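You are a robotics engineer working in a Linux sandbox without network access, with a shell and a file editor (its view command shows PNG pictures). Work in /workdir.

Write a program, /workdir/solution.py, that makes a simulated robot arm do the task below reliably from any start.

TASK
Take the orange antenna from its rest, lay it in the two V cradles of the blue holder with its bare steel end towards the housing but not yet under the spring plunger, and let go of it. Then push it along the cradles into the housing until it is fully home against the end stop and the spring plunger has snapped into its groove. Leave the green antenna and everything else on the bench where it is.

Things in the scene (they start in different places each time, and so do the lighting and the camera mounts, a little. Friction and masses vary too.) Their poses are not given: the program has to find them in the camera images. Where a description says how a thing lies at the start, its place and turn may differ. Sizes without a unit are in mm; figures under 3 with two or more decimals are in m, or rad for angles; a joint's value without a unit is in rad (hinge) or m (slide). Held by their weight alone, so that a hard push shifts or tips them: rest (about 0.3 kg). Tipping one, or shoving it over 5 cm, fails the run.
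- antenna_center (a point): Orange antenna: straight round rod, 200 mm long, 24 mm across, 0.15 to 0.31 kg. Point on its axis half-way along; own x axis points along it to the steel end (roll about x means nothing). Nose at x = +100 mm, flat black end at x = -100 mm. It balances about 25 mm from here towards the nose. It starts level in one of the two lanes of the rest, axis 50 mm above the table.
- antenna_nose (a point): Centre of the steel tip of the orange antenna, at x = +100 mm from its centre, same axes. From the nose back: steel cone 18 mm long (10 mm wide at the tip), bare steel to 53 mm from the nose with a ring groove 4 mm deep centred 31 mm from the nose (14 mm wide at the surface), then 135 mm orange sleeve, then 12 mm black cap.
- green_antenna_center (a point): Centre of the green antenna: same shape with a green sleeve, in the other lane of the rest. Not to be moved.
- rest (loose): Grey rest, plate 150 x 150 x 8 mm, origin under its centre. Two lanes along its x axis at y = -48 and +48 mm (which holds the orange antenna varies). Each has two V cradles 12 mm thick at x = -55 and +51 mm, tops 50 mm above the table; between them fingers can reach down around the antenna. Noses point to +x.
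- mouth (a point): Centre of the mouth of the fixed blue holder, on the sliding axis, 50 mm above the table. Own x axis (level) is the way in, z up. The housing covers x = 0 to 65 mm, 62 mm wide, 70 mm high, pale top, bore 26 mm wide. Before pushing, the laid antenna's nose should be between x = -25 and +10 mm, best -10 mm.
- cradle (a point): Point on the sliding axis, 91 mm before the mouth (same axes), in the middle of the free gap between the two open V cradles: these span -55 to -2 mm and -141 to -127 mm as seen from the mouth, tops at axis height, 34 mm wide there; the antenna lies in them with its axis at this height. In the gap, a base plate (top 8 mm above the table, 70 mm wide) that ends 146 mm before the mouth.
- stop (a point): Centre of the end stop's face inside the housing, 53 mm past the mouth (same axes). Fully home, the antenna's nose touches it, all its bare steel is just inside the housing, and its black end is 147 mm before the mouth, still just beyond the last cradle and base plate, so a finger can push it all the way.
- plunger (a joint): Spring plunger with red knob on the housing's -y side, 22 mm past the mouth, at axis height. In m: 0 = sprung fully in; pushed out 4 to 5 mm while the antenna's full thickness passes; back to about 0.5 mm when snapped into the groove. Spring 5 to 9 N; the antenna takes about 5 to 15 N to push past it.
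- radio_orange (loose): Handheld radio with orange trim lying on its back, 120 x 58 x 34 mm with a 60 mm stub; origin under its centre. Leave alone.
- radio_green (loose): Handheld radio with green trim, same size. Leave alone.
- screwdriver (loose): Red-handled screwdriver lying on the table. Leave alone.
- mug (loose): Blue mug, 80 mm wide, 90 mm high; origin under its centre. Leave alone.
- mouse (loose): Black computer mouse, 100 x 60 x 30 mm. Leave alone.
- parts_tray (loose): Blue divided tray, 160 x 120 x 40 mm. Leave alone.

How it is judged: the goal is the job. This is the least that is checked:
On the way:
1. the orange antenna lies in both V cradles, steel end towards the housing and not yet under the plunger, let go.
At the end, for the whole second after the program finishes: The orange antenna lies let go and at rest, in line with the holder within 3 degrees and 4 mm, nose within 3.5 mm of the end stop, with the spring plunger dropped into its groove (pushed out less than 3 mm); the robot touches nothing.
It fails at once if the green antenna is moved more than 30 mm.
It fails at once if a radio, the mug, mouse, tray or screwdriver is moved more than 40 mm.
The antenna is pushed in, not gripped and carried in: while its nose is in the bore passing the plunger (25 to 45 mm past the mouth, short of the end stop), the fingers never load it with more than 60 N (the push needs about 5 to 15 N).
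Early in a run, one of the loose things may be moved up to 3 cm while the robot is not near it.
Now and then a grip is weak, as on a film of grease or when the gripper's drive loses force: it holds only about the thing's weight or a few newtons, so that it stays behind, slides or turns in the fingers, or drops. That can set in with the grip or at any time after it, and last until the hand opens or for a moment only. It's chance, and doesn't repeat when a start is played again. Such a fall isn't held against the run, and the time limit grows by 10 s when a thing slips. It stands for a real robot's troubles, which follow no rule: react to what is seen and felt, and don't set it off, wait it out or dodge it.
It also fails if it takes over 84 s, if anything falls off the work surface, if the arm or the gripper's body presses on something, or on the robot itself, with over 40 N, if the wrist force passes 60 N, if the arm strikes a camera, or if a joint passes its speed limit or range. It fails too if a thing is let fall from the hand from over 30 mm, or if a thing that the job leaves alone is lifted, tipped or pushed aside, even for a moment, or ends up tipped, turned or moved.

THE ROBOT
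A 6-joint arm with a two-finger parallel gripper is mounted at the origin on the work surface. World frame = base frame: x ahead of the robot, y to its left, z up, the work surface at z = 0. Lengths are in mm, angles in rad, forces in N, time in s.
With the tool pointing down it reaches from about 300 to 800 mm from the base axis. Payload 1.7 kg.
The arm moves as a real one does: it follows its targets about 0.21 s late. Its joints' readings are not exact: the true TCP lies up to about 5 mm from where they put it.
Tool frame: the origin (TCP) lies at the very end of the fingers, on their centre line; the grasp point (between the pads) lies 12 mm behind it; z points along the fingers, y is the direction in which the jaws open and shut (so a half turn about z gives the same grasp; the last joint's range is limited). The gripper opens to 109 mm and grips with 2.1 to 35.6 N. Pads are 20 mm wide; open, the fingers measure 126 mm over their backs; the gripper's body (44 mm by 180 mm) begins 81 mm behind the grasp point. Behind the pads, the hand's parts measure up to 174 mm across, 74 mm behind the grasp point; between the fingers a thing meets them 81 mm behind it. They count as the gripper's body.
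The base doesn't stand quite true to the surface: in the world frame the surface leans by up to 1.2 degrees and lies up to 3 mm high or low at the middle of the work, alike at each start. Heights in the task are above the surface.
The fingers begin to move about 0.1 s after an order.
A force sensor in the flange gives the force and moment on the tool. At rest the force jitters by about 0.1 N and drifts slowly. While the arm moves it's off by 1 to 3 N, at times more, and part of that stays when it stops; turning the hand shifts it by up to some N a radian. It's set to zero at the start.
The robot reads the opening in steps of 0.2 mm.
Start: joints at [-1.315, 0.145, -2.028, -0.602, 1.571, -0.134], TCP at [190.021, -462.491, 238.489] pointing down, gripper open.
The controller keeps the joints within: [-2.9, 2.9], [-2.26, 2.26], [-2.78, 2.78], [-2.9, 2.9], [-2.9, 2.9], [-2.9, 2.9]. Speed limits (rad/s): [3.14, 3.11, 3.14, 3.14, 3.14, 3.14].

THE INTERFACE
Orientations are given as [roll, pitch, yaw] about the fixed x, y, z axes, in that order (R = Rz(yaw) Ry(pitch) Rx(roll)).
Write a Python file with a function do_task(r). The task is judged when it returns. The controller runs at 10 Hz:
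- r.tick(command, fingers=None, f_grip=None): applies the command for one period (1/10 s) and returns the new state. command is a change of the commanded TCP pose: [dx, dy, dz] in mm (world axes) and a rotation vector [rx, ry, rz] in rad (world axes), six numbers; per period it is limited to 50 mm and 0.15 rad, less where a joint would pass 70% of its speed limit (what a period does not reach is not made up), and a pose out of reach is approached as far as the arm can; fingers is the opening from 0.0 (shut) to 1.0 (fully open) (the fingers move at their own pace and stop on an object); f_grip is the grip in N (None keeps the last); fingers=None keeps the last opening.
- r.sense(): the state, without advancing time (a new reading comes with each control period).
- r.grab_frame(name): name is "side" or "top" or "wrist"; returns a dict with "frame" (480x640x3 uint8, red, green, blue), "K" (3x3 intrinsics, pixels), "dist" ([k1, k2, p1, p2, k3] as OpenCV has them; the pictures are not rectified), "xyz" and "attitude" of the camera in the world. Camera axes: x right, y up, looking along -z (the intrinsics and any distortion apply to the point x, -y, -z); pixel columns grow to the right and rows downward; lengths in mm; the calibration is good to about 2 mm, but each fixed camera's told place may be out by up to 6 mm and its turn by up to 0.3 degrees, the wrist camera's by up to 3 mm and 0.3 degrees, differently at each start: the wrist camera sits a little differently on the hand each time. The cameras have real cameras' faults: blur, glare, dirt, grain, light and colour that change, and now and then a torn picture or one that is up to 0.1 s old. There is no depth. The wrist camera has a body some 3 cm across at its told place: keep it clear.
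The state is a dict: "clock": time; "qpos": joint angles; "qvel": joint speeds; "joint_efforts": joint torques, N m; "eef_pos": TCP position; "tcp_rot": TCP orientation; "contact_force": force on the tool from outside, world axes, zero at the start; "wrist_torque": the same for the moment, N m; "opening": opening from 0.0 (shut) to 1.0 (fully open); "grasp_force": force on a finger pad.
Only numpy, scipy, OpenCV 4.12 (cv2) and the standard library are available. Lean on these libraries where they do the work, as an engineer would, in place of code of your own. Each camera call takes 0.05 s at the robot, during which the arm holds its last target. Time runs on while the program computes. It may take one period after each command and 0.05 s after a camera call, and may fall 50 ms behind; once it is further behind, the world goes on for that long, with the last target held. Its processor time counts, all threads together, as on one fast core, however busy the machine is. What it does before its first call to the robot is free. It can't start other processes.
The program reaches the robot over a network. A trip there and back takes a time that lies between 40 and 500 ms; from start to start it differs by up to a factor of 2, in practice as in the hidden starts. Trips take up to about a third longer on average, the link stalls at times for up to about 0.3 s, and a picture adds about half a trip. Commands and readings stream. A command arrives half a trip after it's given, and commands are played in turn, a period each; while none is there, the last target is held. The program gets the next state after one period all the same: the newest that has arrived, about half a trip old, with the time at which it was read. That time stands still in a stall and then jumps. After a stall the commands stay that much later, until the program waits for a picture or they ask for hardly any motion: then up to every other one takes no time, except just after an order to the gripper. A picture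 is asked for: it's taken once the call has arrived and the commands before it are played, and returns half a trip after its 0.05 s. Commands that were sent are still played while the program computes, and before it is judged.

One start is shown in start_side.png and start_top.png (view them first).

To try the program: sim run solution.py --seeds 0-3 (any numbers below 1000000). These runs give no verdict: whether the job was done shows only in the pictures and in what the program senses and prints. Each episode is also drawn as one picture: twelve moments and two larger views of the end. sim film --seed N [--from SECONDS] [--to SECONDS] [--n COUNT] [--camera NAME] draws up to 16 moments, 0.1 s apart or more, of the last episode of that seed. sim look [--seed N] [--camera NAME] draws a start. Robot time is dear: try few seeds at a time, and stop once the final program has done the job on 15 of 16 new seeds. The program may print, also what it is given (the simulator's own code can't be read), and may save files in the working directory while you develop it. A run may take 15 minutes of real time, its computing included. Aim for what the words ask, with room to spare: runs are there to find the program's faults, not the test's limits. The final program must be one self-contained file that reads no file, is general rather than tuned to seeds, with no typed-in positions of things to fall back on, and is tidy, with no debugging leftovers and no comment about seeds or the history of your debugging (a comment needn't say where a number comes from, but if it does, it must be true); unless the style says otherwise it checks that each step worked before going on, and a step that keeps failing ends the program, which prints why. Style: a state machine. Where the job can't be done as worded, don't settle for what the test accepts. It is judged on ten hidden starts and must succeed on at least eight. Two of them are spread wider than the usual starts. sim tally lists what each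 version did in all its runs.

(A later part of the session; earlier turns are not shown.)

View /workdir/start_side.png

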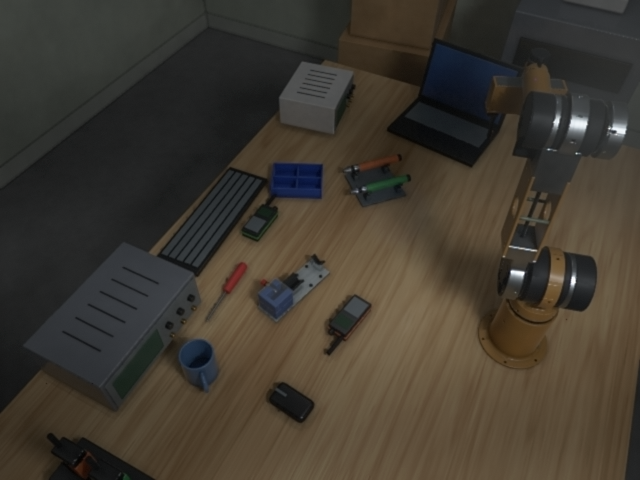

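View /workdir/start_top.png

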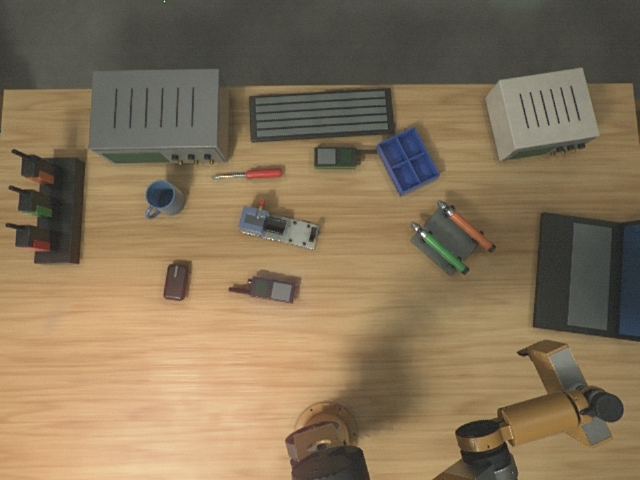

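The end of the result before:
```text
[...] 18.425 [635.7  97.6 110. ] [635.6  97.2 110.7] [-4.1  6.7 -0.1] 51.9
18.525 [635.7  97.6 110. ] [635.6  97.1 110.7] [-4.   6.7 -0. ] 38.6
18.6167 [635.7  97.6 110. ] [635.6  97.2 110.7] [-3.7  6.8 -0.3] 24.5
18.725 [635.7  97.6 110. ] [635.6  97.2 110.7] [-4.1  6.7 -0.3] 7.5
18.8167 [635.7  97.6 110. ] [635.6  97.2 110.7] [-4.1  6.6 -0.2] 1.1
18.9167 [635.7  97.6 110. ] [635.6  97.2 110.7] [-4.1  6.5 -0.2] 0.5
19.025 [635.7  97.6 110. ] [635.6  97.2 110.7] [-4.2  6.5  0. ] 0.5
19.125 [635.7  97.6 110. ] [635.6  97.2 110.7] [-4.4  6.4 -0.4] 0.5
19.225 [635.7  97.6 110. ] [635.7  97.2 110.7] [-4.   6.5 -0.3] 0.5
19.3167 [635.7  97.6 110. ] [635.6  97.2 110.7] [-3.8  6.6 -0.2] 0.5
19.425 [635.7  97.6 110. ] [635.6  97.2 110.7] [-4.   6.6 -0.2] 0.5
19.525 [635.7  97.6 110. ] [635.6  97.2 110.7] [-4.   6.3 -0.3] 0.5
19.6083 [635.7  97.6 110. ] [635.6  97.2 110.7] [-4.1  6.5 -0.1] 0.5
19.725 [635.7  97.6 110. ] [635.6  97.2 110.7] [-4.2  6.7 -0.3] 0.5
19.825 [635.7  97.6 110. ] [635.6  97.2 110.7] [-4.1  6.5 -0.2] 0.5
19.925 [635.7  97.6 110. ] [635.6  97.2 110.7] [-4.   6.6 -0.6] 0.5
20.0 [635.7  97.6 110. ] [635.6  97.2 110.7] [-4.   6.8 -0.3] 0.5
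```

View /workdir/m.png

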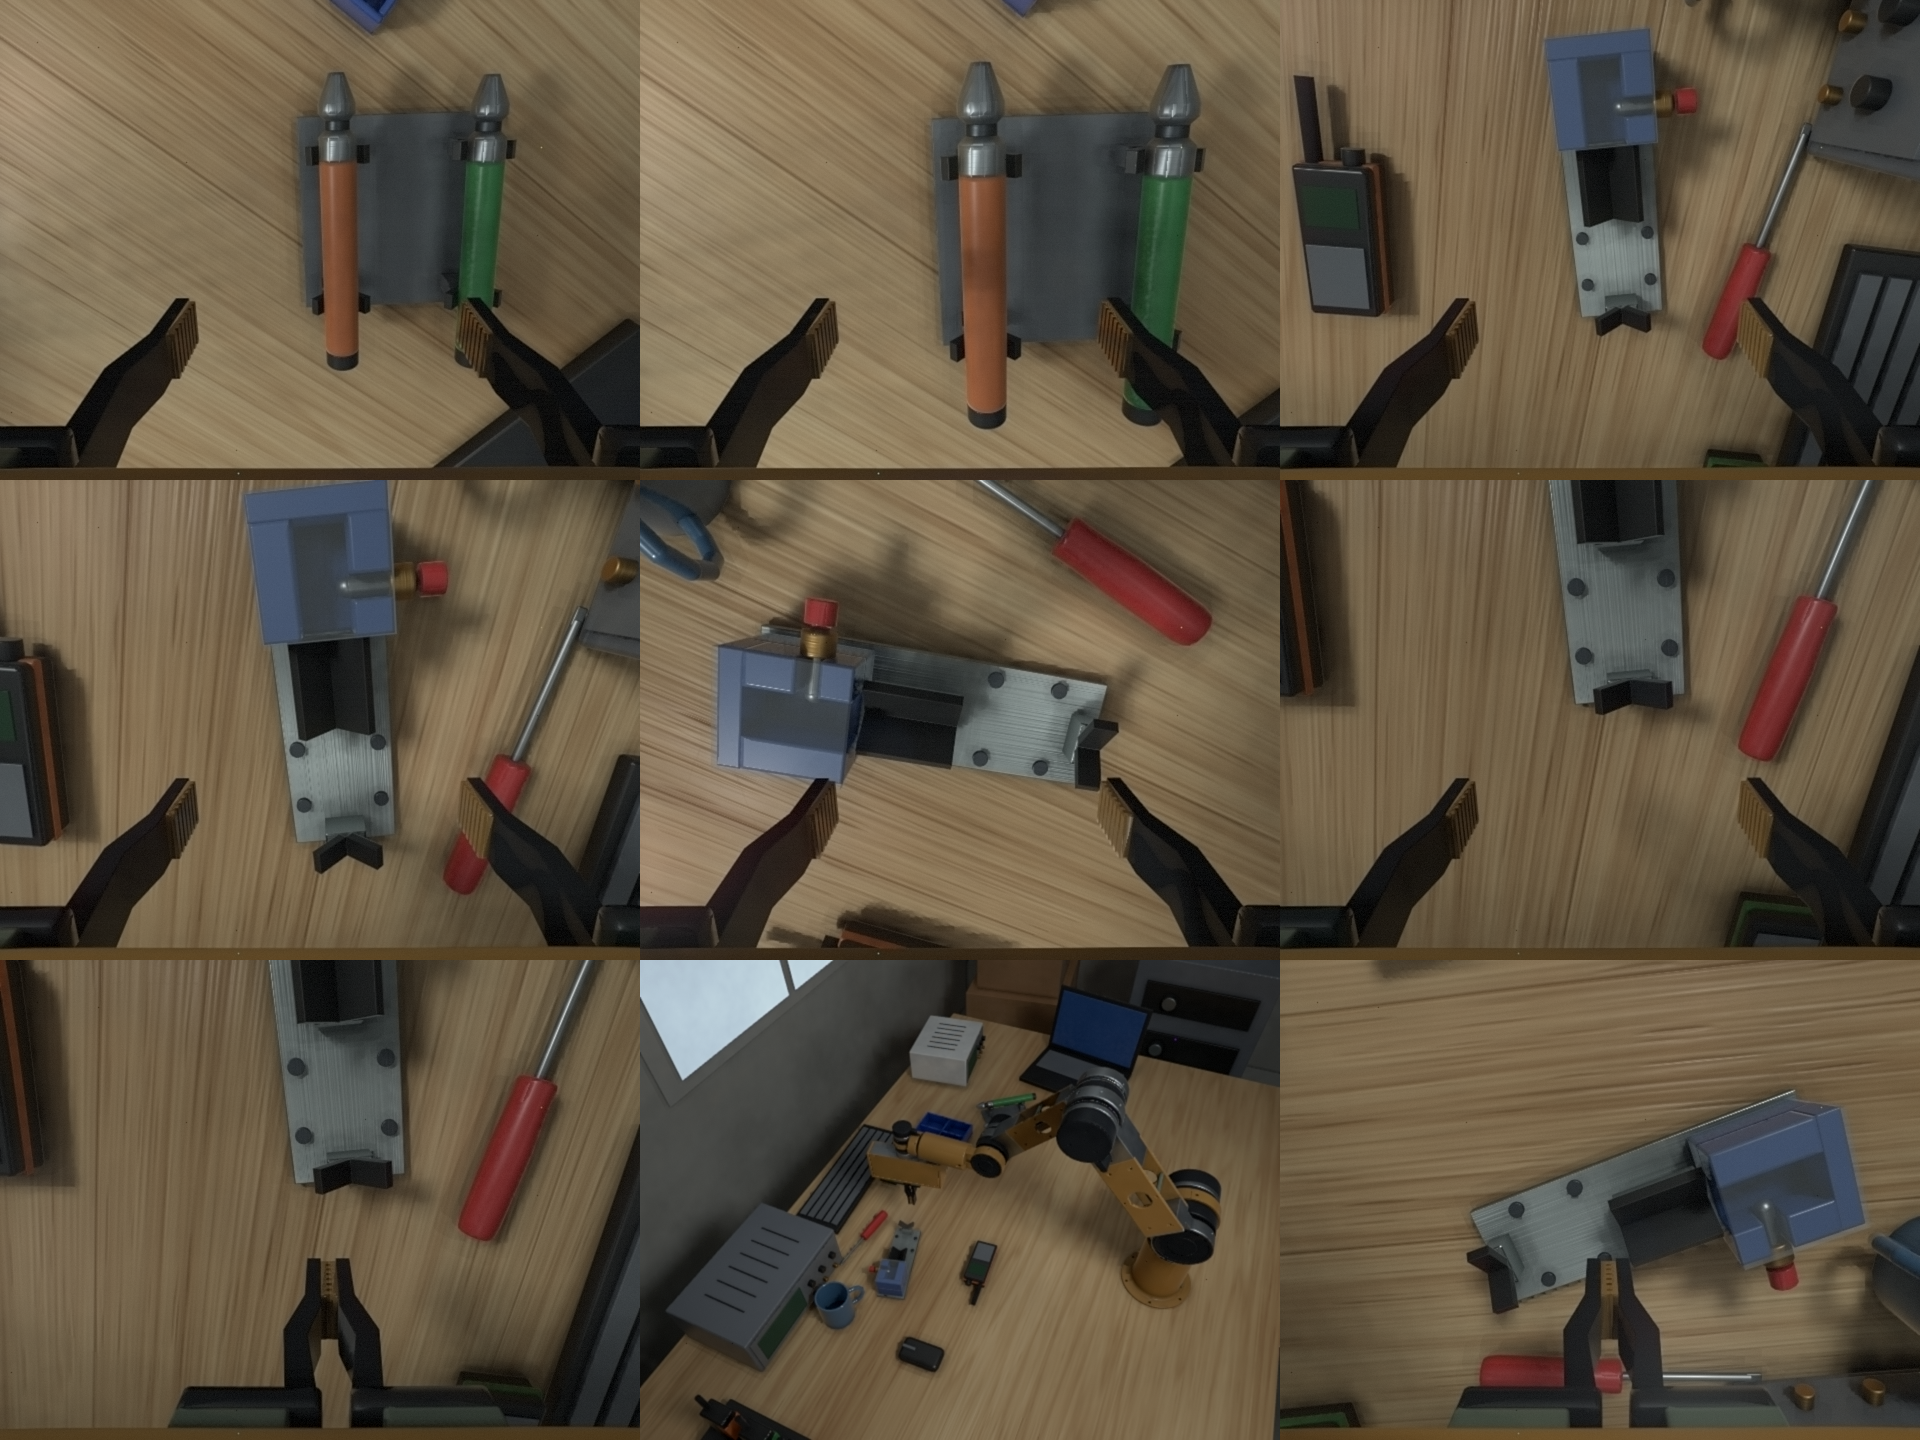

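```bash
cd /workdir; cat > meas.py <<'E'
import cv2,numpy as np,pickle
from scipy.spatial.transform import Rotation as Rot
from scipy.optimize import least_squares
np.set_printoptions(precision=2,suppress=True)
F,log=pickle.load(open('d/p1.pkl','rb'));S={t:s for t,f,s in F};F={t:f for t,f,s in F}
def proj(f,P):
    c=Rot.from_euler('xyz',f['attitude']).inv().apply(np.atleast_2d(P)-f['xyz'])*[1,-1,-1]
    return cv2.projectPoints(c,np.zeros(3),np.zeros(3),f['K'],f['dist'])[0][:,0]
o={'h1':(1280,0),'h2':(0,480),'h3':(640,480),'h4':(1280,480),'h5':(1280,960)}
pts={'top++':dict(h1=(1545,39),h2=(244,495),h3=(717,765),h5=(1840,1107)),
'top+-':dict(h1=(1649,29),h2=(387,481),h3=(719,645),h5=(1868,1223)),
'top0+':dict(h1=(1560,151),h2=(264,644),h3=(843,781),h5=(1706,1147)),
'top0-':dict(h1=(1658,144),h2=(396,635),h3=(854,663),h5=(1742,1265)),
'b1':dict(h1=(1582,238),h2=(297,749),h3=(980,758),h4=(1576,587),h5=(1574,1187)),
'b2':dict(h1=(1647,232),h2=(378,742),h3=(995,679),h4=(1666,578)),
'b3':dict(h1=(1588,285),h2=(304,805),h3=(1040,767),h4=(1583,656),h5=(1516,1209)),
'b4':dict(h1=(1651,279),h2=(381,798),h3=(1059,690),h4=(1669,647),h5=(1548,1279)),
'pl+':dict(h1=(1581,317),h2=(296,842),h4=(1575,703),h5=(1471,1211)),
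'pl-':dict(h1=(1663,310),h2=(395,834),h3=(1106,685),h4=(1685,693)),
'c+':dict(h1=(1585,226),h2=(299,740),h3=(950,768),h4=(1578,543),h5=(1610,1198)),
'c-':dict(h1=(1643,221),h2=(375,733),h3=(963,697),h4=(1663,535)),
'r+':dict(h1=(1599,334),h2=(319,872),h3=(1099,790),h4=(1599,714),h5=(1467,1253)),
'r-':dict(h1=(1650,331),h2=(382,867),h3=(1118,722),h4=(1671,708),h5=(1494,1312)),
'knob':dict(h1=(1686,101),h2=(432,578),h3=(821,612),h5=(1783,1277))}
X={}
for k,v in pts.items():
    s=least_squares(lambda p:np.concatenate([proj(F[t],p)[0]-np.subtract(u,o[t]) for t,u in v.items()]),[600,200,30]);X[k]=s.x;print(k,s.x,np.abs(s.fun).max())
m=(X['top0+']+X['top0-'])/2;u=(X['top++']+X['top+-']-X['pl+']-X['pl-']);yaw=np.arctan2(u[1],u[0]);print(m,yaw)
for k in X:print(k,Rot.from_euler('z',-yaw).apply(X[k]-m)+[0,0,70])
for t in o:
    R=Rot.from_euler('xyz',S[t]['tcp_rot']);print(R.inv().apply(F[t]['xyz']-S[t]['eef_pos']),(R.inv()*Rot.from_euler('xyz',F[t]['attitude'])).as_euler('xyz',degrees=True))
z=lambda i:cv2.resize((255*(i[...,::-1]/255)**.6).astype('u1'),None,fx=3,fy=3,interpolation=cv2.INTER_CUBIC)
cv2.imwrite('m.png',np.hstack([z(F['h2']['frame'][:420,220:470]),z(np.rot90(F['h3']['frame'][100:330,70:490],-1)),z(F['shut']['frame'][60:,260:400])]))
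E
python3 meas.py
```

View /workdir/m.png

```text
top++ [561.43 308.32  74.58] 3.585114205775511
top+- [619.7  324.41  75.67] 2.7251815473998136
top0+ [577.28 247.15  66.86] 4.7239734806867375
top0- [638.15 263.28  72.48] 5.8015722866164765
b1 [602.63 177.02  15.75] 3.3005124972194153
b2 [652.3  191.18  13.94] 3.708304646808017
b3 [613.49 138.8   15.58] 3.3621632800927728
b4 [663.16 152.92  15.72] 3.2573781229440897
pl+ [612.82 108.89  15.25] 1.0596328975722145
pl- [678.85 127.16  13.03] 3.486892661252341
c+ [602.09 197.36  51.98] 3.7056214177947595
c- [641.67 208.23  51.3 ] 4.2275355839540225
r+ [626.77 115.15  51.34] 3.2653539426621023
r- [665.06 124.49  49.62] 4.800876494045724
knob [651.81 290.3   61.35] 3.462389501417647
[607.71 255.22  69.67] 1.8425914614737493
top++ [63.58 30.33 74.91]
top+- [ 63.43 -30.12  76.  ]
top0+ [ 0.4  31.48 67.19]
top0- [ -0.4  -31.48  72.81]
b1 [-73.96  25.88  16.08]
b2 [-73.66 -25.76  14.28]
b3 [-113.69   25.69   15.91]
b4 [-113.42  -25.95   16.05]
pl+ [-142.32   34.36   15.58]
pl- [-142.45  -34.15   13.36]
c+ [-54.23  20.95  52.31]
c- [-54.38 -20.09  51.63]
r+ [-140.04   19.24   51.67]
r- [-141.32  -20.15   49.95]
knob [ 21.96 -51.9   61.68]
[  82.42   -5.46 -162.59] [163.09   0.06  90.02]
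[  82.57   -5.39 -163.01] [163.09   0.09  90.01]
[  82.54   -5.48 -162.53] [163.09   0.05  90.  ]
[  82.67   -5.44 -162.4 ] [163.09   0.04  90.02]
[  82.51   -5.52 -162.63] [163.09   0.06  90.03]
```

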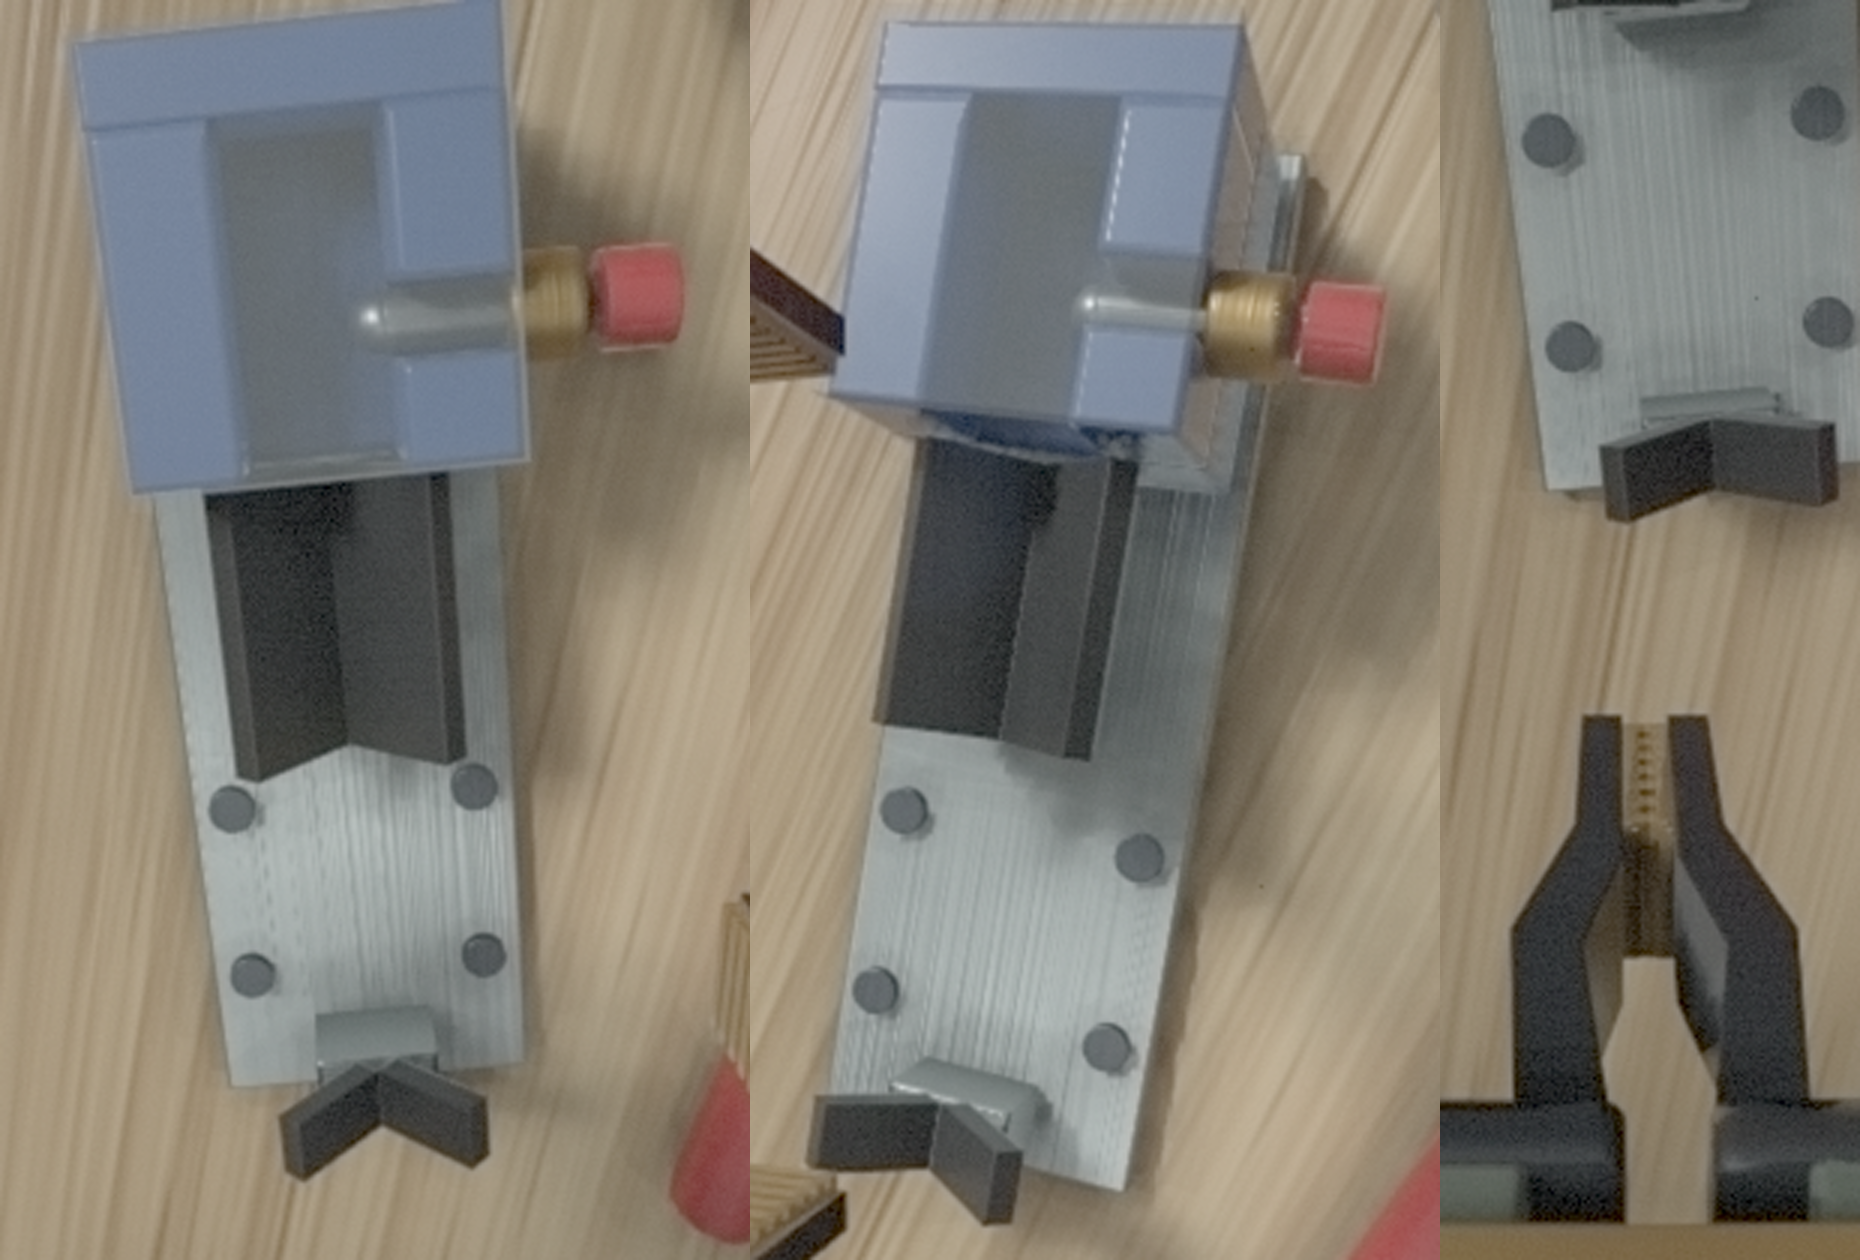

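```bash
cd /workdir; cat >> meas.py <<'E'
print('-----')
def adj(t,e):
    f=dict(F[t]);R=Rot.from_euler('xyz',S[t]['tcp_rot']);f['xyz']=f['xyz']+R.apply(e[:3]);f['attitude']=(Rot.from_rotvec(R.apply(e[3:6]))*Rot.from_euler('xyz',f['attitude'])).as_euler('xyz');return f
ks=list(pts)
def res(v):
    return np.concatenate([proj(adj(t,v),v[6+3*i:9+3*i])[0]-np.subtract(u,o[t])+.3 for i,k in enumerate(ks) for t,u in pts[k].items()]+[v[:3]/3,v[3:6]/.004])
s=least_squares(res,np.r_[np.zeros(6),np.concatenate([X[k] for k in ks])],loss='soft_l1');print(s.x[:3],np.degrees(s.x[3:6]),s.fun.std())
X={k:s.x[6+3*i:9+3*i] for i,k in enumerate(ks)}
M={'top++':(65,31,70),'top+-':(65,-31,70),'top0+':(0,31,70),'top0-':(0,-31,70),'pl+':(-146,35,8),'pl-':(-146,-35,8)}
A=np.array([X[k] for k in M]);B=np.array(list(M.values()),float);R,_=Rot.align_vectors(A-A.mean(0),B-B.mean(0));t=A.mean(0)-R.apply(B.mean(0));print(t,R.as_euler('xyz',degrees=True))
for k in X:print(k,R.inv().apply(X[k]-t))
for e in(np.zeros(6),s.x):
  f=adj('shut',e);Rt=Rot.from_euler('xyz',S['shut']['tcp_rot'])
  for px in[(260+(1584-1440)/3,60+716/3),(260+(1708-1440)/3,60+716/3),(260+(1648-1440)/3,60+957/3)]:
    n=cv2.undistortPoints(np.array([[px]],float)-.4,f['K'],f['dist'])[0,0]
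    d=Rt.inv().apply(Rot.from_euler('xyz',f['attitude']).apply([n[0],-n[1],-1]));c=Rt.inv().apply(f['xyz']-S['shut']['eef_pos']);print(c-d*c[2]/d[2])
E
python3 meas.py | sed -n '/-----/,$p'; for s in 2 3 4 6 9 11; do p=$(sim look --seed $s --camera wrist | cut -d' ' -f2); mv $p L/wrist_$s.png; done; python3 -c "
import cv2,numpy as np
I=[cv2.imread(f'L/wrist_{i}.png') for i in (2,3,4,6,9,11)]
I=[cv2.resize(np.hstack([i[270:410,130:230],i[270:410,430:530]]),None,fx=3,fy=3,interpolation=2) for i in I]
cv2.imwrite('m.png',np.vstack([np.hstack(I[:3]),np.hstack(I[3:6])]))"
```

View /workdir/m.png

View /workdir/pics/film_2_1.png

```text
-----
[-0.36  2.33  0.03] [ 0.11  0.34 -0.03] 0.9067388532965014
[609.82 257.14   0.83] [ -1.3    0.09 105.28]
top++ [63.43 30.83 72.1 ]
top+- [ 63.67 -30.33  71.05]
top0+ [-0.64 31.07 65.73]
top0- [ -0.8  -31.98  67.87]
b1 [-74.98  26.69  11.86]
b2 [-74.37 -25.67  11.26]
b3 [-115.26   26.28   11.24]
b4 [-114.64  -25.94   10.57]
pl+ [-144.2    34.87    9.74]
pl- [-143.47  -34.45    9.51]
c+ [-55.17  20.73  49.23]
c- [-55.27 -20.74  49.47]
r+ [-141.7    18.48   48.28]
r- [-142.9   -21.04   45.21]
knob [ 21.83 -52.22  56.11]
[  8.03 -10.22   0.  ]
[8.02 6.79 0.  ]
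[-30.37  -1.19   0.  ]
[ 8.83 -8.13  0.  ]
[8.84 8.83 0.  ]
[-29.29   0.89   0.  ]
```

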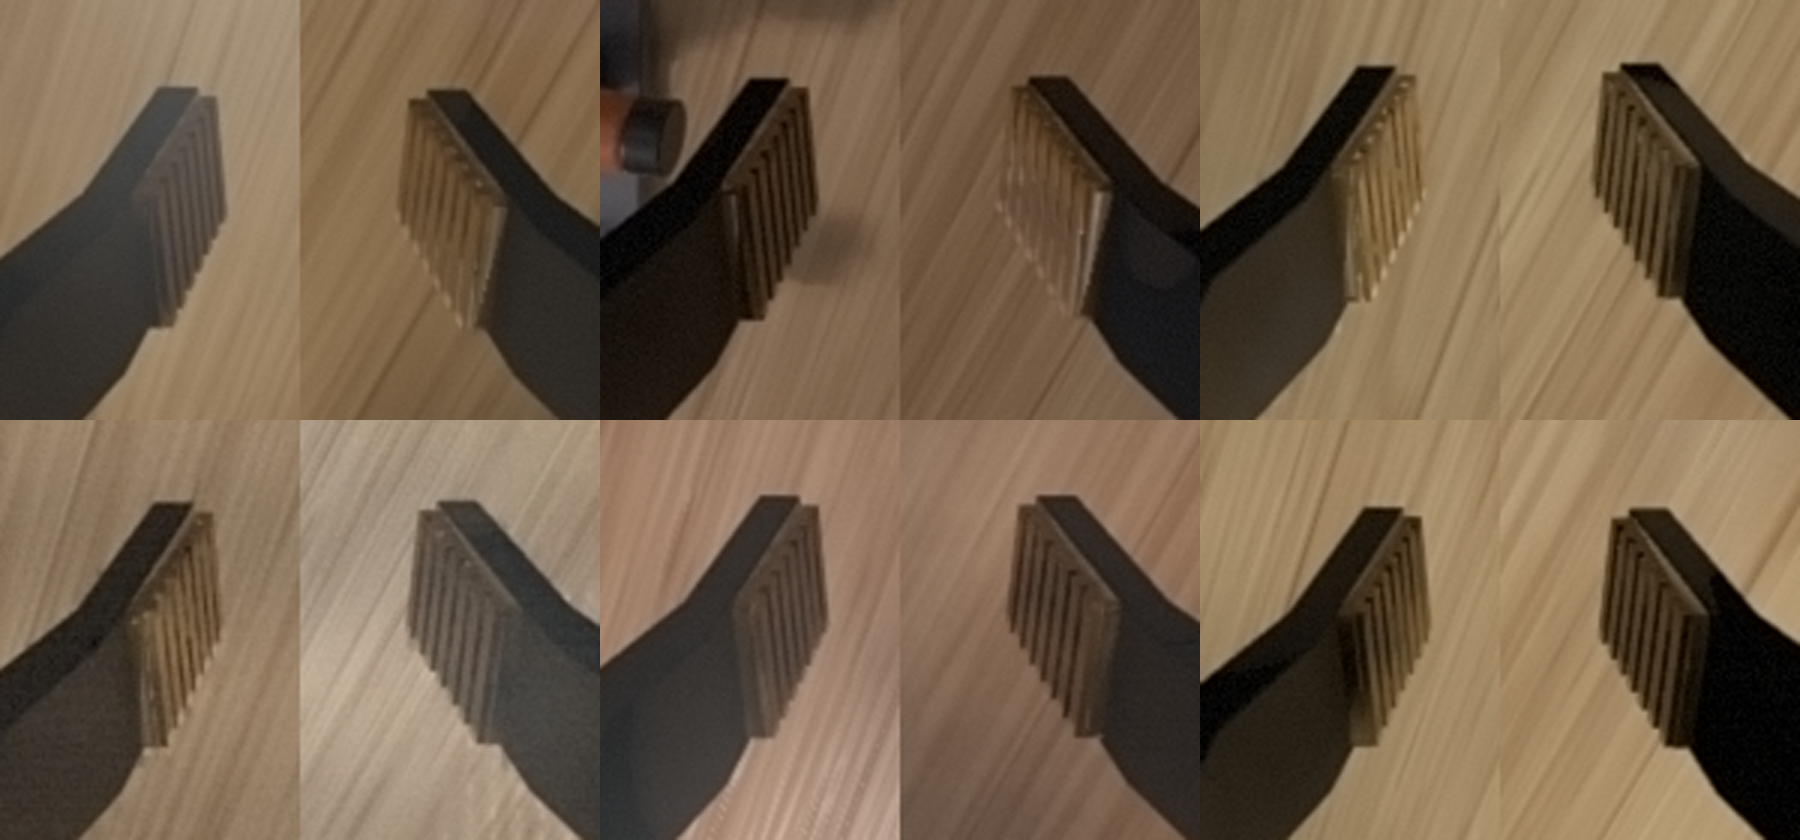

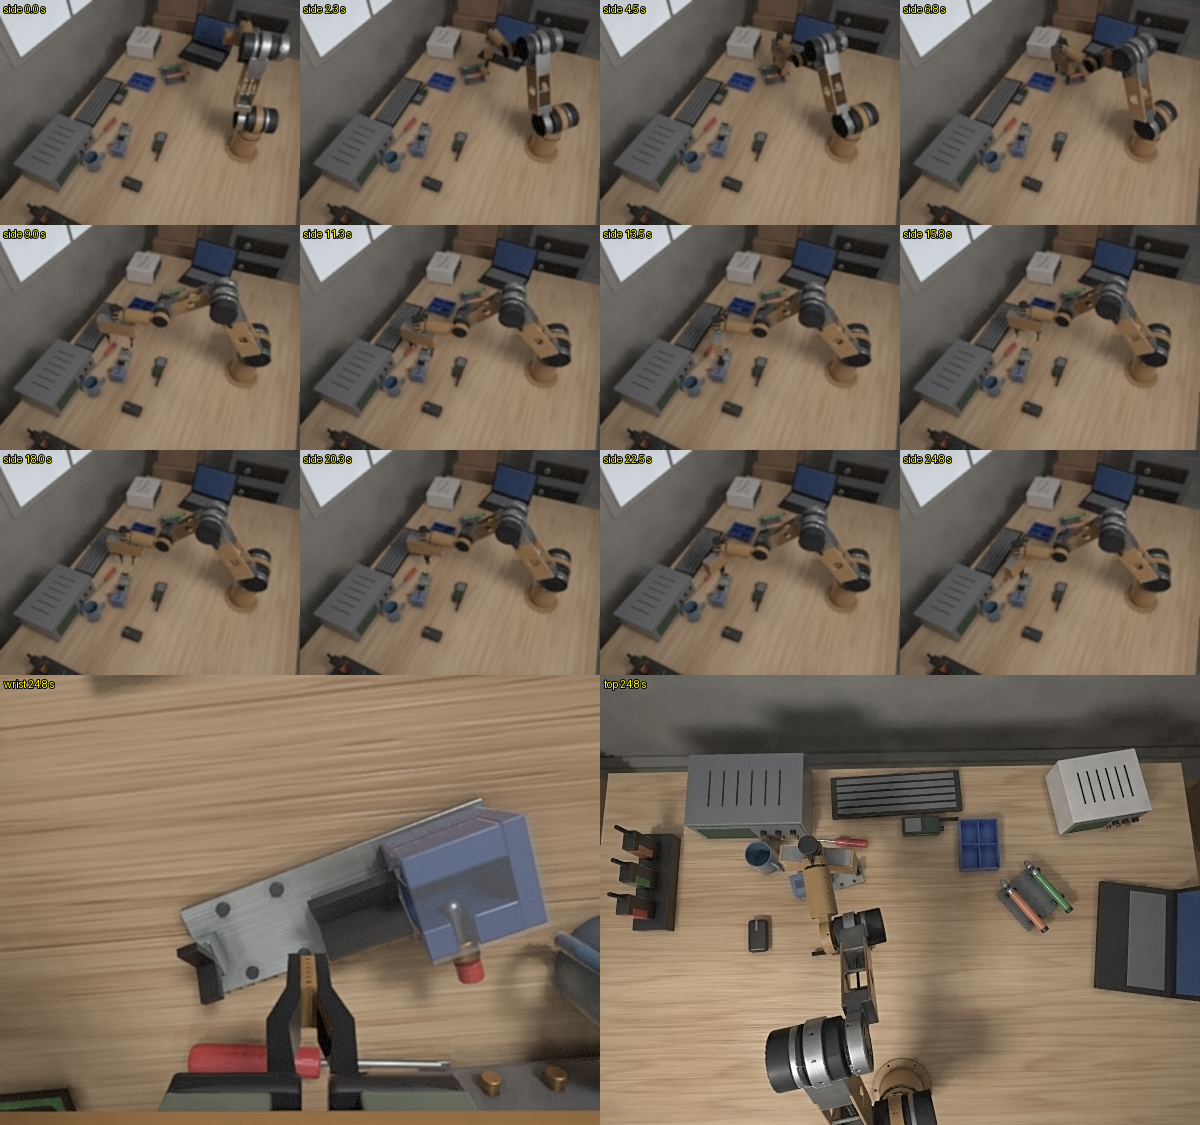

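```bash
cd /workdir; cat > vis.py <<'E'
"""Lay the orange antenna in the holder's cradles, let go, and push it home.

The top camera finds things roughly; the wrist camera, calibrated on the
fingertips, measures them by fitting edge models. Units: mm, rad, N, s.
"""
from dataclasses import dataclass
from itertools import product

import cv2
import numpy as np
from scipy.optimize import least_squares
from scipy.spatial.distance import cdist
from scipy.spatial.transform import Rotation

cv2.setNumThreads(1)
EX, EY, EZ = np.eye(3)

# Antenna, along its own x axis.
RADIUS = 12.0
HALF_LENGTH = 100.0
SLEEVE = (-88.0, 47.0)
BALANCE = 25.0

# Holder, as seen from its mouth.
AXIS_HEIGHT = 50.0
STOP = 53.0

# Half the size of the shut fingertips along the tool's x and y axes.
TIP_X, TIP_Y = 10.0, 8.5


# ---------------------------------------------------------------- geometry

@dataclass
class Pose:
    """A rigid frame: origin and rotation."""
    pos: np.ndarray
    rot: Rotation

    @staticmethod
    def level(pos, yaw=0.0):
        return Pose(np.array(pos, float), Rotation.from_euler("z", yaw))

    def to_world(self, points):
        return np.asarray(points, float) @ self.rot.as_matrix().T + self.pos

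    def to_local(self, points):
        return (np.asarray(points, float) - self.pos) @ self.rot.as_matrix()

    def nudged(self, step):
        """This pose shifted and turned by six numbers in its own axes."""
        return Pose(self.to_world(step[:3]), self.rot * Rotation.from_rotvec(step[3:]))

    def __mul__(self, other):
        return Pose(self.to_world(other.pos), self.rot * other.rot)

    def inverse(self):
        return Pose(self.to_local(np.zeros(3)), self.rot.inv())

    @property
    def axis(self):
        return self.rot.apply(EX)

    @property
    def yaw(self):
        return np.arctan2(self.axis[1], self.axis[0])


def unit(vectors):
    return vectors / (np.linalg.norm(vectors, axis=-1, keepdims=True) + 1e-9)


def wrap(angle):
    return (angle + np.pi) % (2 * np.pi) - np.pi


def angle_between(a, b):
    return np.arccos(np.clip(a @ b, -1, 1))


class View:
    """A picture with its camera model."""

    def __init__(self, frame, shift=0.0):
        self.image = frame["frame"].astype(np.float32)
        self.K, self.dist = np.asarray(frame["K"]), np.asarray(frame["dist"])
        rot = Rotation.from_euler("xyz", frame["attitude"]) * Rotation.from_euler("x", np.pi)
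        self.camera = Pose(np.asarray(frame["xyz"]) + shift, rot)

    def project(self, points):
        """Pixels of world points (cv2.projectPoints without its costly Jacobian)."""
        local = self.camera.to_local(points)
        depth = np.maximum(local[..., 2], 1.0)
        x, y = np.clip(local[..., 0] / depth, -1.2, 1.2), np.clip(local[..., 1] / depth, -1, 1)
        k1, k2, p1, p2, k3 = self.dist
        r2 = x * x + y * y
        gain = 1 + r2 * (k1 + r2 * (k2 + r2 * k3))
        u = x * gain + 2 * p1 * x * y + p2 * (r2 + 2 * x * x)
        v = y * gain + 2 * p2 * x * y + p1 * (r2 + 2 * y * y)
        return np.stack([u, v], -1) * np.diag(self.K)[:2] + self.K[:2, 2]

    def contains(self, pixels):
        height, width = self.image.shape[:2]
        return np.all((pixels > 4) & (pixels < [width - 5, height - 5]), axis=-1)


def sample(image, pixels):
    return cv2.remap(image, pixels.astype(np.float32), None, cv2.INTER_LINEAR,
                     borderMode=cv2.BORDER_REPLICATE)


# ------------------------------------------------------------ rough search
# A sketch is a plan view made of rectangles (x0, x1, y0, y1, colour). Colours
# are (brightness, red/green, blue/green) as log ratios to the table's colour.

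CELL = 3.0
CHANNEL_WEIGHTS = np.float32([0.5, 2.0, 1.2])
STEEL, BLACK = (-0.2, -0.25, 0.35), (-1.1, -0.2, 0.35)
ORANGE, GREEN = (-0.1, 0.4, -0.1), (-0.4, -0.85, -0.2)
HOLDER_SKETCH = [(-146, 65, -35, 35, (0.05, -0.25, 0.35)),
                 (0, 65, -31, 31, (-0.25, -0.4, 0.65)),
                 (-55, 0, -21, 21, BLACK),
                 (-141, -127, -21, 21, BLACK),
                 (15, 29, -60, -46, (-0.3, 0.7, 0.3))]


def antenna_sketch(colour):
    return [(-HALF_LENGTH, SLEEVE[0], -RADIUS, RADIUS, BLACK),
            (SLEEVE[1], HALF_LENGTH, -10, 10, STEEL),
            (*SLEEVE, -RADIUS + 1, RADIUS - 1, colour)]


class PlanView:
    """A picture redrawn on a level plane over the arm's working area."""
    XS, YS = np.arange(120, 930, CELL), np.arange(-660, 660, CELL)

    def __init__(self, view, height):
        self.points = np.stack(np.broadcast_arrays(self.XS, self.YS[:, None], height), -1)
        pixels = view.project(self.points)
        seen = view.contains(pixels)
        logs = np.log(sample(cv2.GaussianBlur(view.image, (0, 0), 0.7), pixels) + 8)
        red, green, blue = cv2.split(logs)
        colours = cv2.merge([(red + green + blue) / 3, red - green, blue - green])
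        self.colours = (colours - np.median(colours[seen], axis=0)) * seen[..., None]

    def find(self, sketch, count=1):
        """The poses at which the sketch matches best, best first."""
        boxes = np.array([part[:4] for part in sketch])
        middle = np.array([(boxes[:, 0].min() + boxes[:, 1].max()) / 2, 0, 0])
        half = 44
        xs = np.arange(-half, half + 1) * CELL
        template = np.zeros((len(xs), len(xs), 3), np.float32)
        for x0, x1, y0, y1, colour in sketch:
            along = (xs + middle[0] >= x0) & (xs + middle[0] <= x1)
            template[np.ix_((xs >= y0) & (xs <= y1), along)] = colour
        template, image = self._detail(template), self._detail(self.colours)
        yaws = np.arange(0, 360, 7.5)
        scores = np.array([
            cv2.matchTemplate(image, cv2.warpAffine(
                template, cv2.getRotationMatrix2D((half, half), -yaw, 1), template.shape[:2]),
                cv2.TM_CCORR) for yaw in yaws]) / np.sum(template ** 2)
        best, found = scores.max(axis=0), []
        for _ in range(count):
            _, score, _, (col, row) = cv2.minMaxLoc(best)
            pose = Pose.level(self.points[row + half, col + half],
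                              np.radians(yaws[scores[:, row, col].argmax()]))
            found.append((Pose(pose.to_world(-middle), pose.rot), score, scores[(scores[:, row, col].argmax()+24)%48,row,col]))
            cv2.circle(best, (col, row), 25, -1.0, -1)
        return found

    @staticmethod
    def _detail(colours):
        return (colours - cv2.blur(colours, (21, 21))) * CHANNEL_WEIGHTS
E
cat > t1.py <<'E'
from vis import *
import pickle,time
F,log=pickle.load(open('d/p1.pkl','rb'));f=dict(F[0][1]);I=[]
for i in range(1,49):
    im=cv2.imread(f'L/top_{i}.png');f['frame']=im[...,::-1];v=View(f);t=time.process_time();p=PlanView(v,50);o=''
    for sk,c in((HOLDER_SKETCH,(255,0,0)),(antenna_sketch(ORANGE),(0,0,255)),(antenna_sketch(GREEN),(0,255,255))):
        r=p.find(sk,2);o+=' | %.2f flip %.2f 2nd %.2f %4.0f %4.0f %4.0f'%(r[0][1],r[0][2],r[1][1],*r[0][0].pos[:2],np.degrees(r[0][0].yaw))
    print(i,o,round(time.process_time()-t,2))
E
python3 t1.py
```

```text
1  | 0.41 flip 0.26 2nd 0.35  604  265   98 | 0.52 flip 0.17 2nd 0.47  519 -360   38 | 0.37 flip 0.26 2nd 0.26  573 -438   38 0.98
2  | 0.46 flip 0.29 2nd 0.34  588   50   90 | 0.64 flip 0.22 2nd 0.58  708  141   90 | 0.51 flip 0.38 2nd 0.35  504 -312   45 1.0
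3  | 0.50 flip 0.25 2nd 0.30  540   14   90 | 0.59 flip 0.15 2nd 0.55  756  150   75 | 0.48 flip 0.34 2nd 0.35  381 -201   15 0.99
4  | 0.47 flip 0.30 2nd 0.40  547   30   75 | 0.58 flip 0.28 2nd 0.53  426 -351   22 | 0.49 flip 0.36 2nd 0.34  459 -438   22 1.02
5  | 0.37 flip 0.24 2nd 0.33  661  231   75 | 0.61 flip 0.48 2nd 0.48  744  162   98 | 0.37 flip 0.25 2nd 0.26  420 -168   15 1.07
6  | 0.45 flip 0.26 2nd 0.38  594   94   90 | 0.54 flip 0.42 2nd 0.43  708  135   90 | 0.42 flip 0.30 2nd 0.28  513 -168   22 1.04
7  | 0.48 flip 0.29 2nd 0.32  592  153   75 | 0.58 flip 0.46 2nd 0.45  705  120  105 | 0.42 flip 0.29 2nd 0.30  399 -399   30 0.99
8  | 0.46 flip 0.28 2nd 0.32  646   24   75 | 0.56 flip 0.15 2nd 0.55  729  111  -75 | 0.49 flip 0.37 2nd 0.34  498 -255   22 0.98
9  | 0.42 flip 0.27 2nd 0.25  526  181   98 | 0.51 flip 0.39 2nd 0.38  705  135   90 | 0.47 flip 0.32 2nd 0.34  531 -219   68 1.01
10  | 0.54 flip 0.35 2nd 0.39  450  188   90 | 0.45 flip 0.15 2nd 0.43  432 -273   30 | 0.37 flip 0.26 2nd 0.25  384 -192   30 0.97
11  | 0.31 flip 0.25 2nd 0.23  614  184   82 | 0.30 flip 0.23 2nd 0.22  702  192   90 | 0.23 flip 0.17 2nd 0.16  468 -450   38 0.94
12  | 0.46 flip 0.30 2nd 0.33  643  147   75 | 0.60 flip 0.48 2nd 0.53  747  177   90 | 0.43 flip 0.32 2nd 0.30  546 -363   22 0.94
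13  | 0.41 flip 0.29 2nd 0.30  572  124   82 | 0.58 flip 0.48 2nd 0.52  771   90   98 | 0.42 flip 0.32 2nd 0.29  546 -270   22 0.92
14  | 0.41 flip 0.24 2nd 0.24  590   60  105 | 0.58 flip 0.46 2nd 0.57  735  195  105 | 0.43 flip 0.29 2nd 0.31  456 -228   22 0.94
15  | 0.45 flip 0.27 2nd 0.34  612  124   68 | 0.63 flip 0.25 2nd 0.61  381 -240   15 | 0.47 flip 0.34 2nd 0.34  414 -330   15 0.99
16  | 0.49 flip 0.29 2nd 0.30  518  156  105 | 0.62 flip 0.48 2nd 0.41  696  138   90 | 0.37 flip 0.27 2nd 0.25  537 -507   45 0.99
17  | 0.46 flip 0.30 2nd 0.35  620  148   82 | 0.58 flip 0.47 2nd 0.40  741   99   75 | 0.41 flip 0.29 2nd 0.29  408 -420   30 1.03
18  | 0.39 flip 0.25 2nd 0.33  642  115   68 | 0.50 flip 0.17 2nd 0.41  432 -381    0 | 0.51 flip 0.37 2nd 0.36  438 -474    0 1.03
19  | 0.44 flip 0.29 2nd 0.29  625  114   75 | 0.58 flip 0.24 2nd 0.57  474 -333    0 | 0.41 flip 0.32 2nd 0.29  480 -426    0 1.02
20  | 0.47 flip 0.30 2nd 0.40  633  164   90 | 0.64 flip 0.16 2nd 0.58  750  108  -90 | 0.39 flip 0.27 2nd 0.28  411 -267   38 1.04
21  | 0.42 flip 0.25 2nd 0.31  628   75   75 | 0.49 flip 0.41 2nd 0.48  714  204  105 | 0.40 flip 0.28 2nd 0.29  363 -183   30 1.01
22  | 0.45 flip 0.28 2nd 0.35  546  230   90 | 0.57 flip 0.44 2nd 0.46  711  114   68 | 0.46 flip 0.32 2nd 0.34  402 -354    7 1.04
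23  | 0.52 flip 0.32 2nd 0.28  523  183   75 | 0.61 flip 0.21 2nd 0.60  711  210   82 | 0.36 flip 0.31 2nd 0.25  510 -369    7 1.07
24  | 0.46 flip 0.31 2nd 0.33  453  176   90 | 0.58 flip 0.19 2nd 0.57  714  174   98 | 0.37 flip 0.25 2nd 0.26  459 -318  -15 1.02
25  | 0.46 flip 0.25 2nd 0.25  461   -2   82 | 0.58 flip 0.19 2nd 0.58  756   90  -83 | 0.39 flip 0.26 2nd 0.27  411 -372   38 1.02
26  | 0.50 flip 0.31 2nd 0.34  484   69   75 | 0.52 flip 0.43 2nd 0.49  750  147  105 | 0.38 flip 0.29 2nd 0.27  492 -339   38 1.02
27  | 0.48 flip 0.26 2nd 0.31  524   28   82 | 0.60 flip 0.22 2nd 0.58  600 -162   30 | 0.44 flip 0.33 2nd 0.30  660 -237   30 1.08
28  | 0.46 flip 0.30 2nd 0.27  532  196   98 | 0.63 flip 0.51 2nd 0.55  717  153  112 | 0.35 flip 0.25 2nd 0.25  609 -366   60 1.05
29  | 0.49 flip 0.29 2nd 0.35  521  121   82 | 0.69 flip 0.45 2nd 0.53  738  144   82 | 0.48 flip 0.35 2nd 0.34  402 -504   -8 1.07
30  | 0.48 flip 0.27 2nd 0.39  572   69  105 | 0.63 flip 0.50 2nd 0.54  714  186  105 | 0.36 flip 0.27 2nd 0.25  411 -345   22 1.07
31  | 0.44 flip 0.27 2nd 0.32  479  103   82 | 0.61 flip 0.23 2nd 0.52  450 -339   15 | 0.42 flip 0.32 2nd 0.29  471 -429   15 1.06
32  | 0.31 flip 0.21 2nd 0.24  671  163   82 | 0.52 flip 0.39 2nd 0.43  759  138   82 | 0.36 flip 0.25 2nd 0.25  513 -129   38 1.07
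33  | 0.49 flip 0.31 2nd 0.36  481   99   75 | 0.59 flip 0.44 2nd 0.57  768  123   98 | 0.53 flip 0.40 2nd 0.37  567 -345   15 1.1
34  | 0.48 flip 0.30 2nd 0.31  621  140   90 | 0.66 flip 0.56 2nd 0.48  732  138   90 | 0.39 flip 0.26 2nd 0.28  348 -180   45 1.07
35  | 0.38 flip 0.23 2nd 0.34  578  201  105 | 0.54 flip 0.43 2nd 0.49  696  183   90 | 0.33 flip 0.23 2nd 0.23  405 -303   45 1.06
36  | 0.43 flip 0.27 2nd 0.26  511  256   98 | 0.54 flip 0.23 2nd 0.34  576 -240   22 | 0.44 flip 0.32 2nd 0.32  615 -327   22 1.07
37  | 0.43 flip 0.25 2nd 0.30  580  127   98 | 0.60 flip 0.19 2nd 0.57  705  114   68 | 0.40 flip 0.28 2nd 0.28  432 -357   38 1.09
38  | 0.52 flip 0.33 2nd 0.30  522  178   90 | 0.55 flip 0.17 2nd 0.54  432 -378    0 | 0.52 flip 0.39 2nd 0.37  441 -474    0 1.09
39  | 0.36 flip 0.19 2nd 0.30  598  270   75 | 0.62 flip 0.19 2nd 0.55  714   96  -98 | 0.37 flip 0.25 2nd 0.26  504 -240   30 1.11
40  | 0.44 flip 0.30 2nd 0.31  616  105   75 | 0.68 flip 0.50 2nd 0.48  702   69   82 | 0.31 flip 0.21 2nd 0.25  444 -288   15 1.11
41  | 0.23 flip 0.15 2nd 0.22  631  438   75 | 0.51 flip 0.21 2nd 0.37  468 -315   45 | 0.41 flip 0.29 2nd 0.29  534 -387   45 1.08
42  | 0.48 flip 0.27 2nd 0.27  531   38   90 | 0.54 flip 0.41 2nd 0.51  702  156   68 | 0.47 flip 0.33 2nd 0.34  402 -174   22 1.09
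43  | 0.49 flip 0.30 2nd 0.35  475  106   98 | 0.58 flip 0.45 2nd 0.51  723  171   98 | 0.46 flip 0.35 2nd 0.33  528 -351   15 1.03
44  | 0.32 flip 0.24 2nd 0.26  583  190   98 | 0.57 flip 0.22 2nd 0.49  474 -204   30 | 0.44 flip 0.32 2nd 0.31  522 -285   30 1.02
45  | 0.44 flip 0.28 2nd 0.37  550  229   98 | 0.45 flip 0.17 2nd 0.39  555 -315   30 | 0.43 flip 0.32 2nd 0.30  606 -396   30 1.03
46  | 0.41 flip 0.30 2nd 0.38  775 -289    7 | 0.63 flip 0.26 2nd 0.46  534 -321    7 | 0.47 flip 0.35 2nd 0.34  555 -414    7 1.03
47  | 0.43 flip 0.24 2nd 0.21  493   33   75 | 0.56 flip 0.22 2nd 0.38  576 -303   38 | 0.46 flip 0.34 2nd 0.31  642 -378   38 1.06
48  | 0.36 flip 0.25 2nd 0.29  546  256   90 | 0.64 flip 0.48 2nd 0.49  714  177   75 | 0.38 flip 0.26 2nd 0.27  477 -225   15 1.03
```

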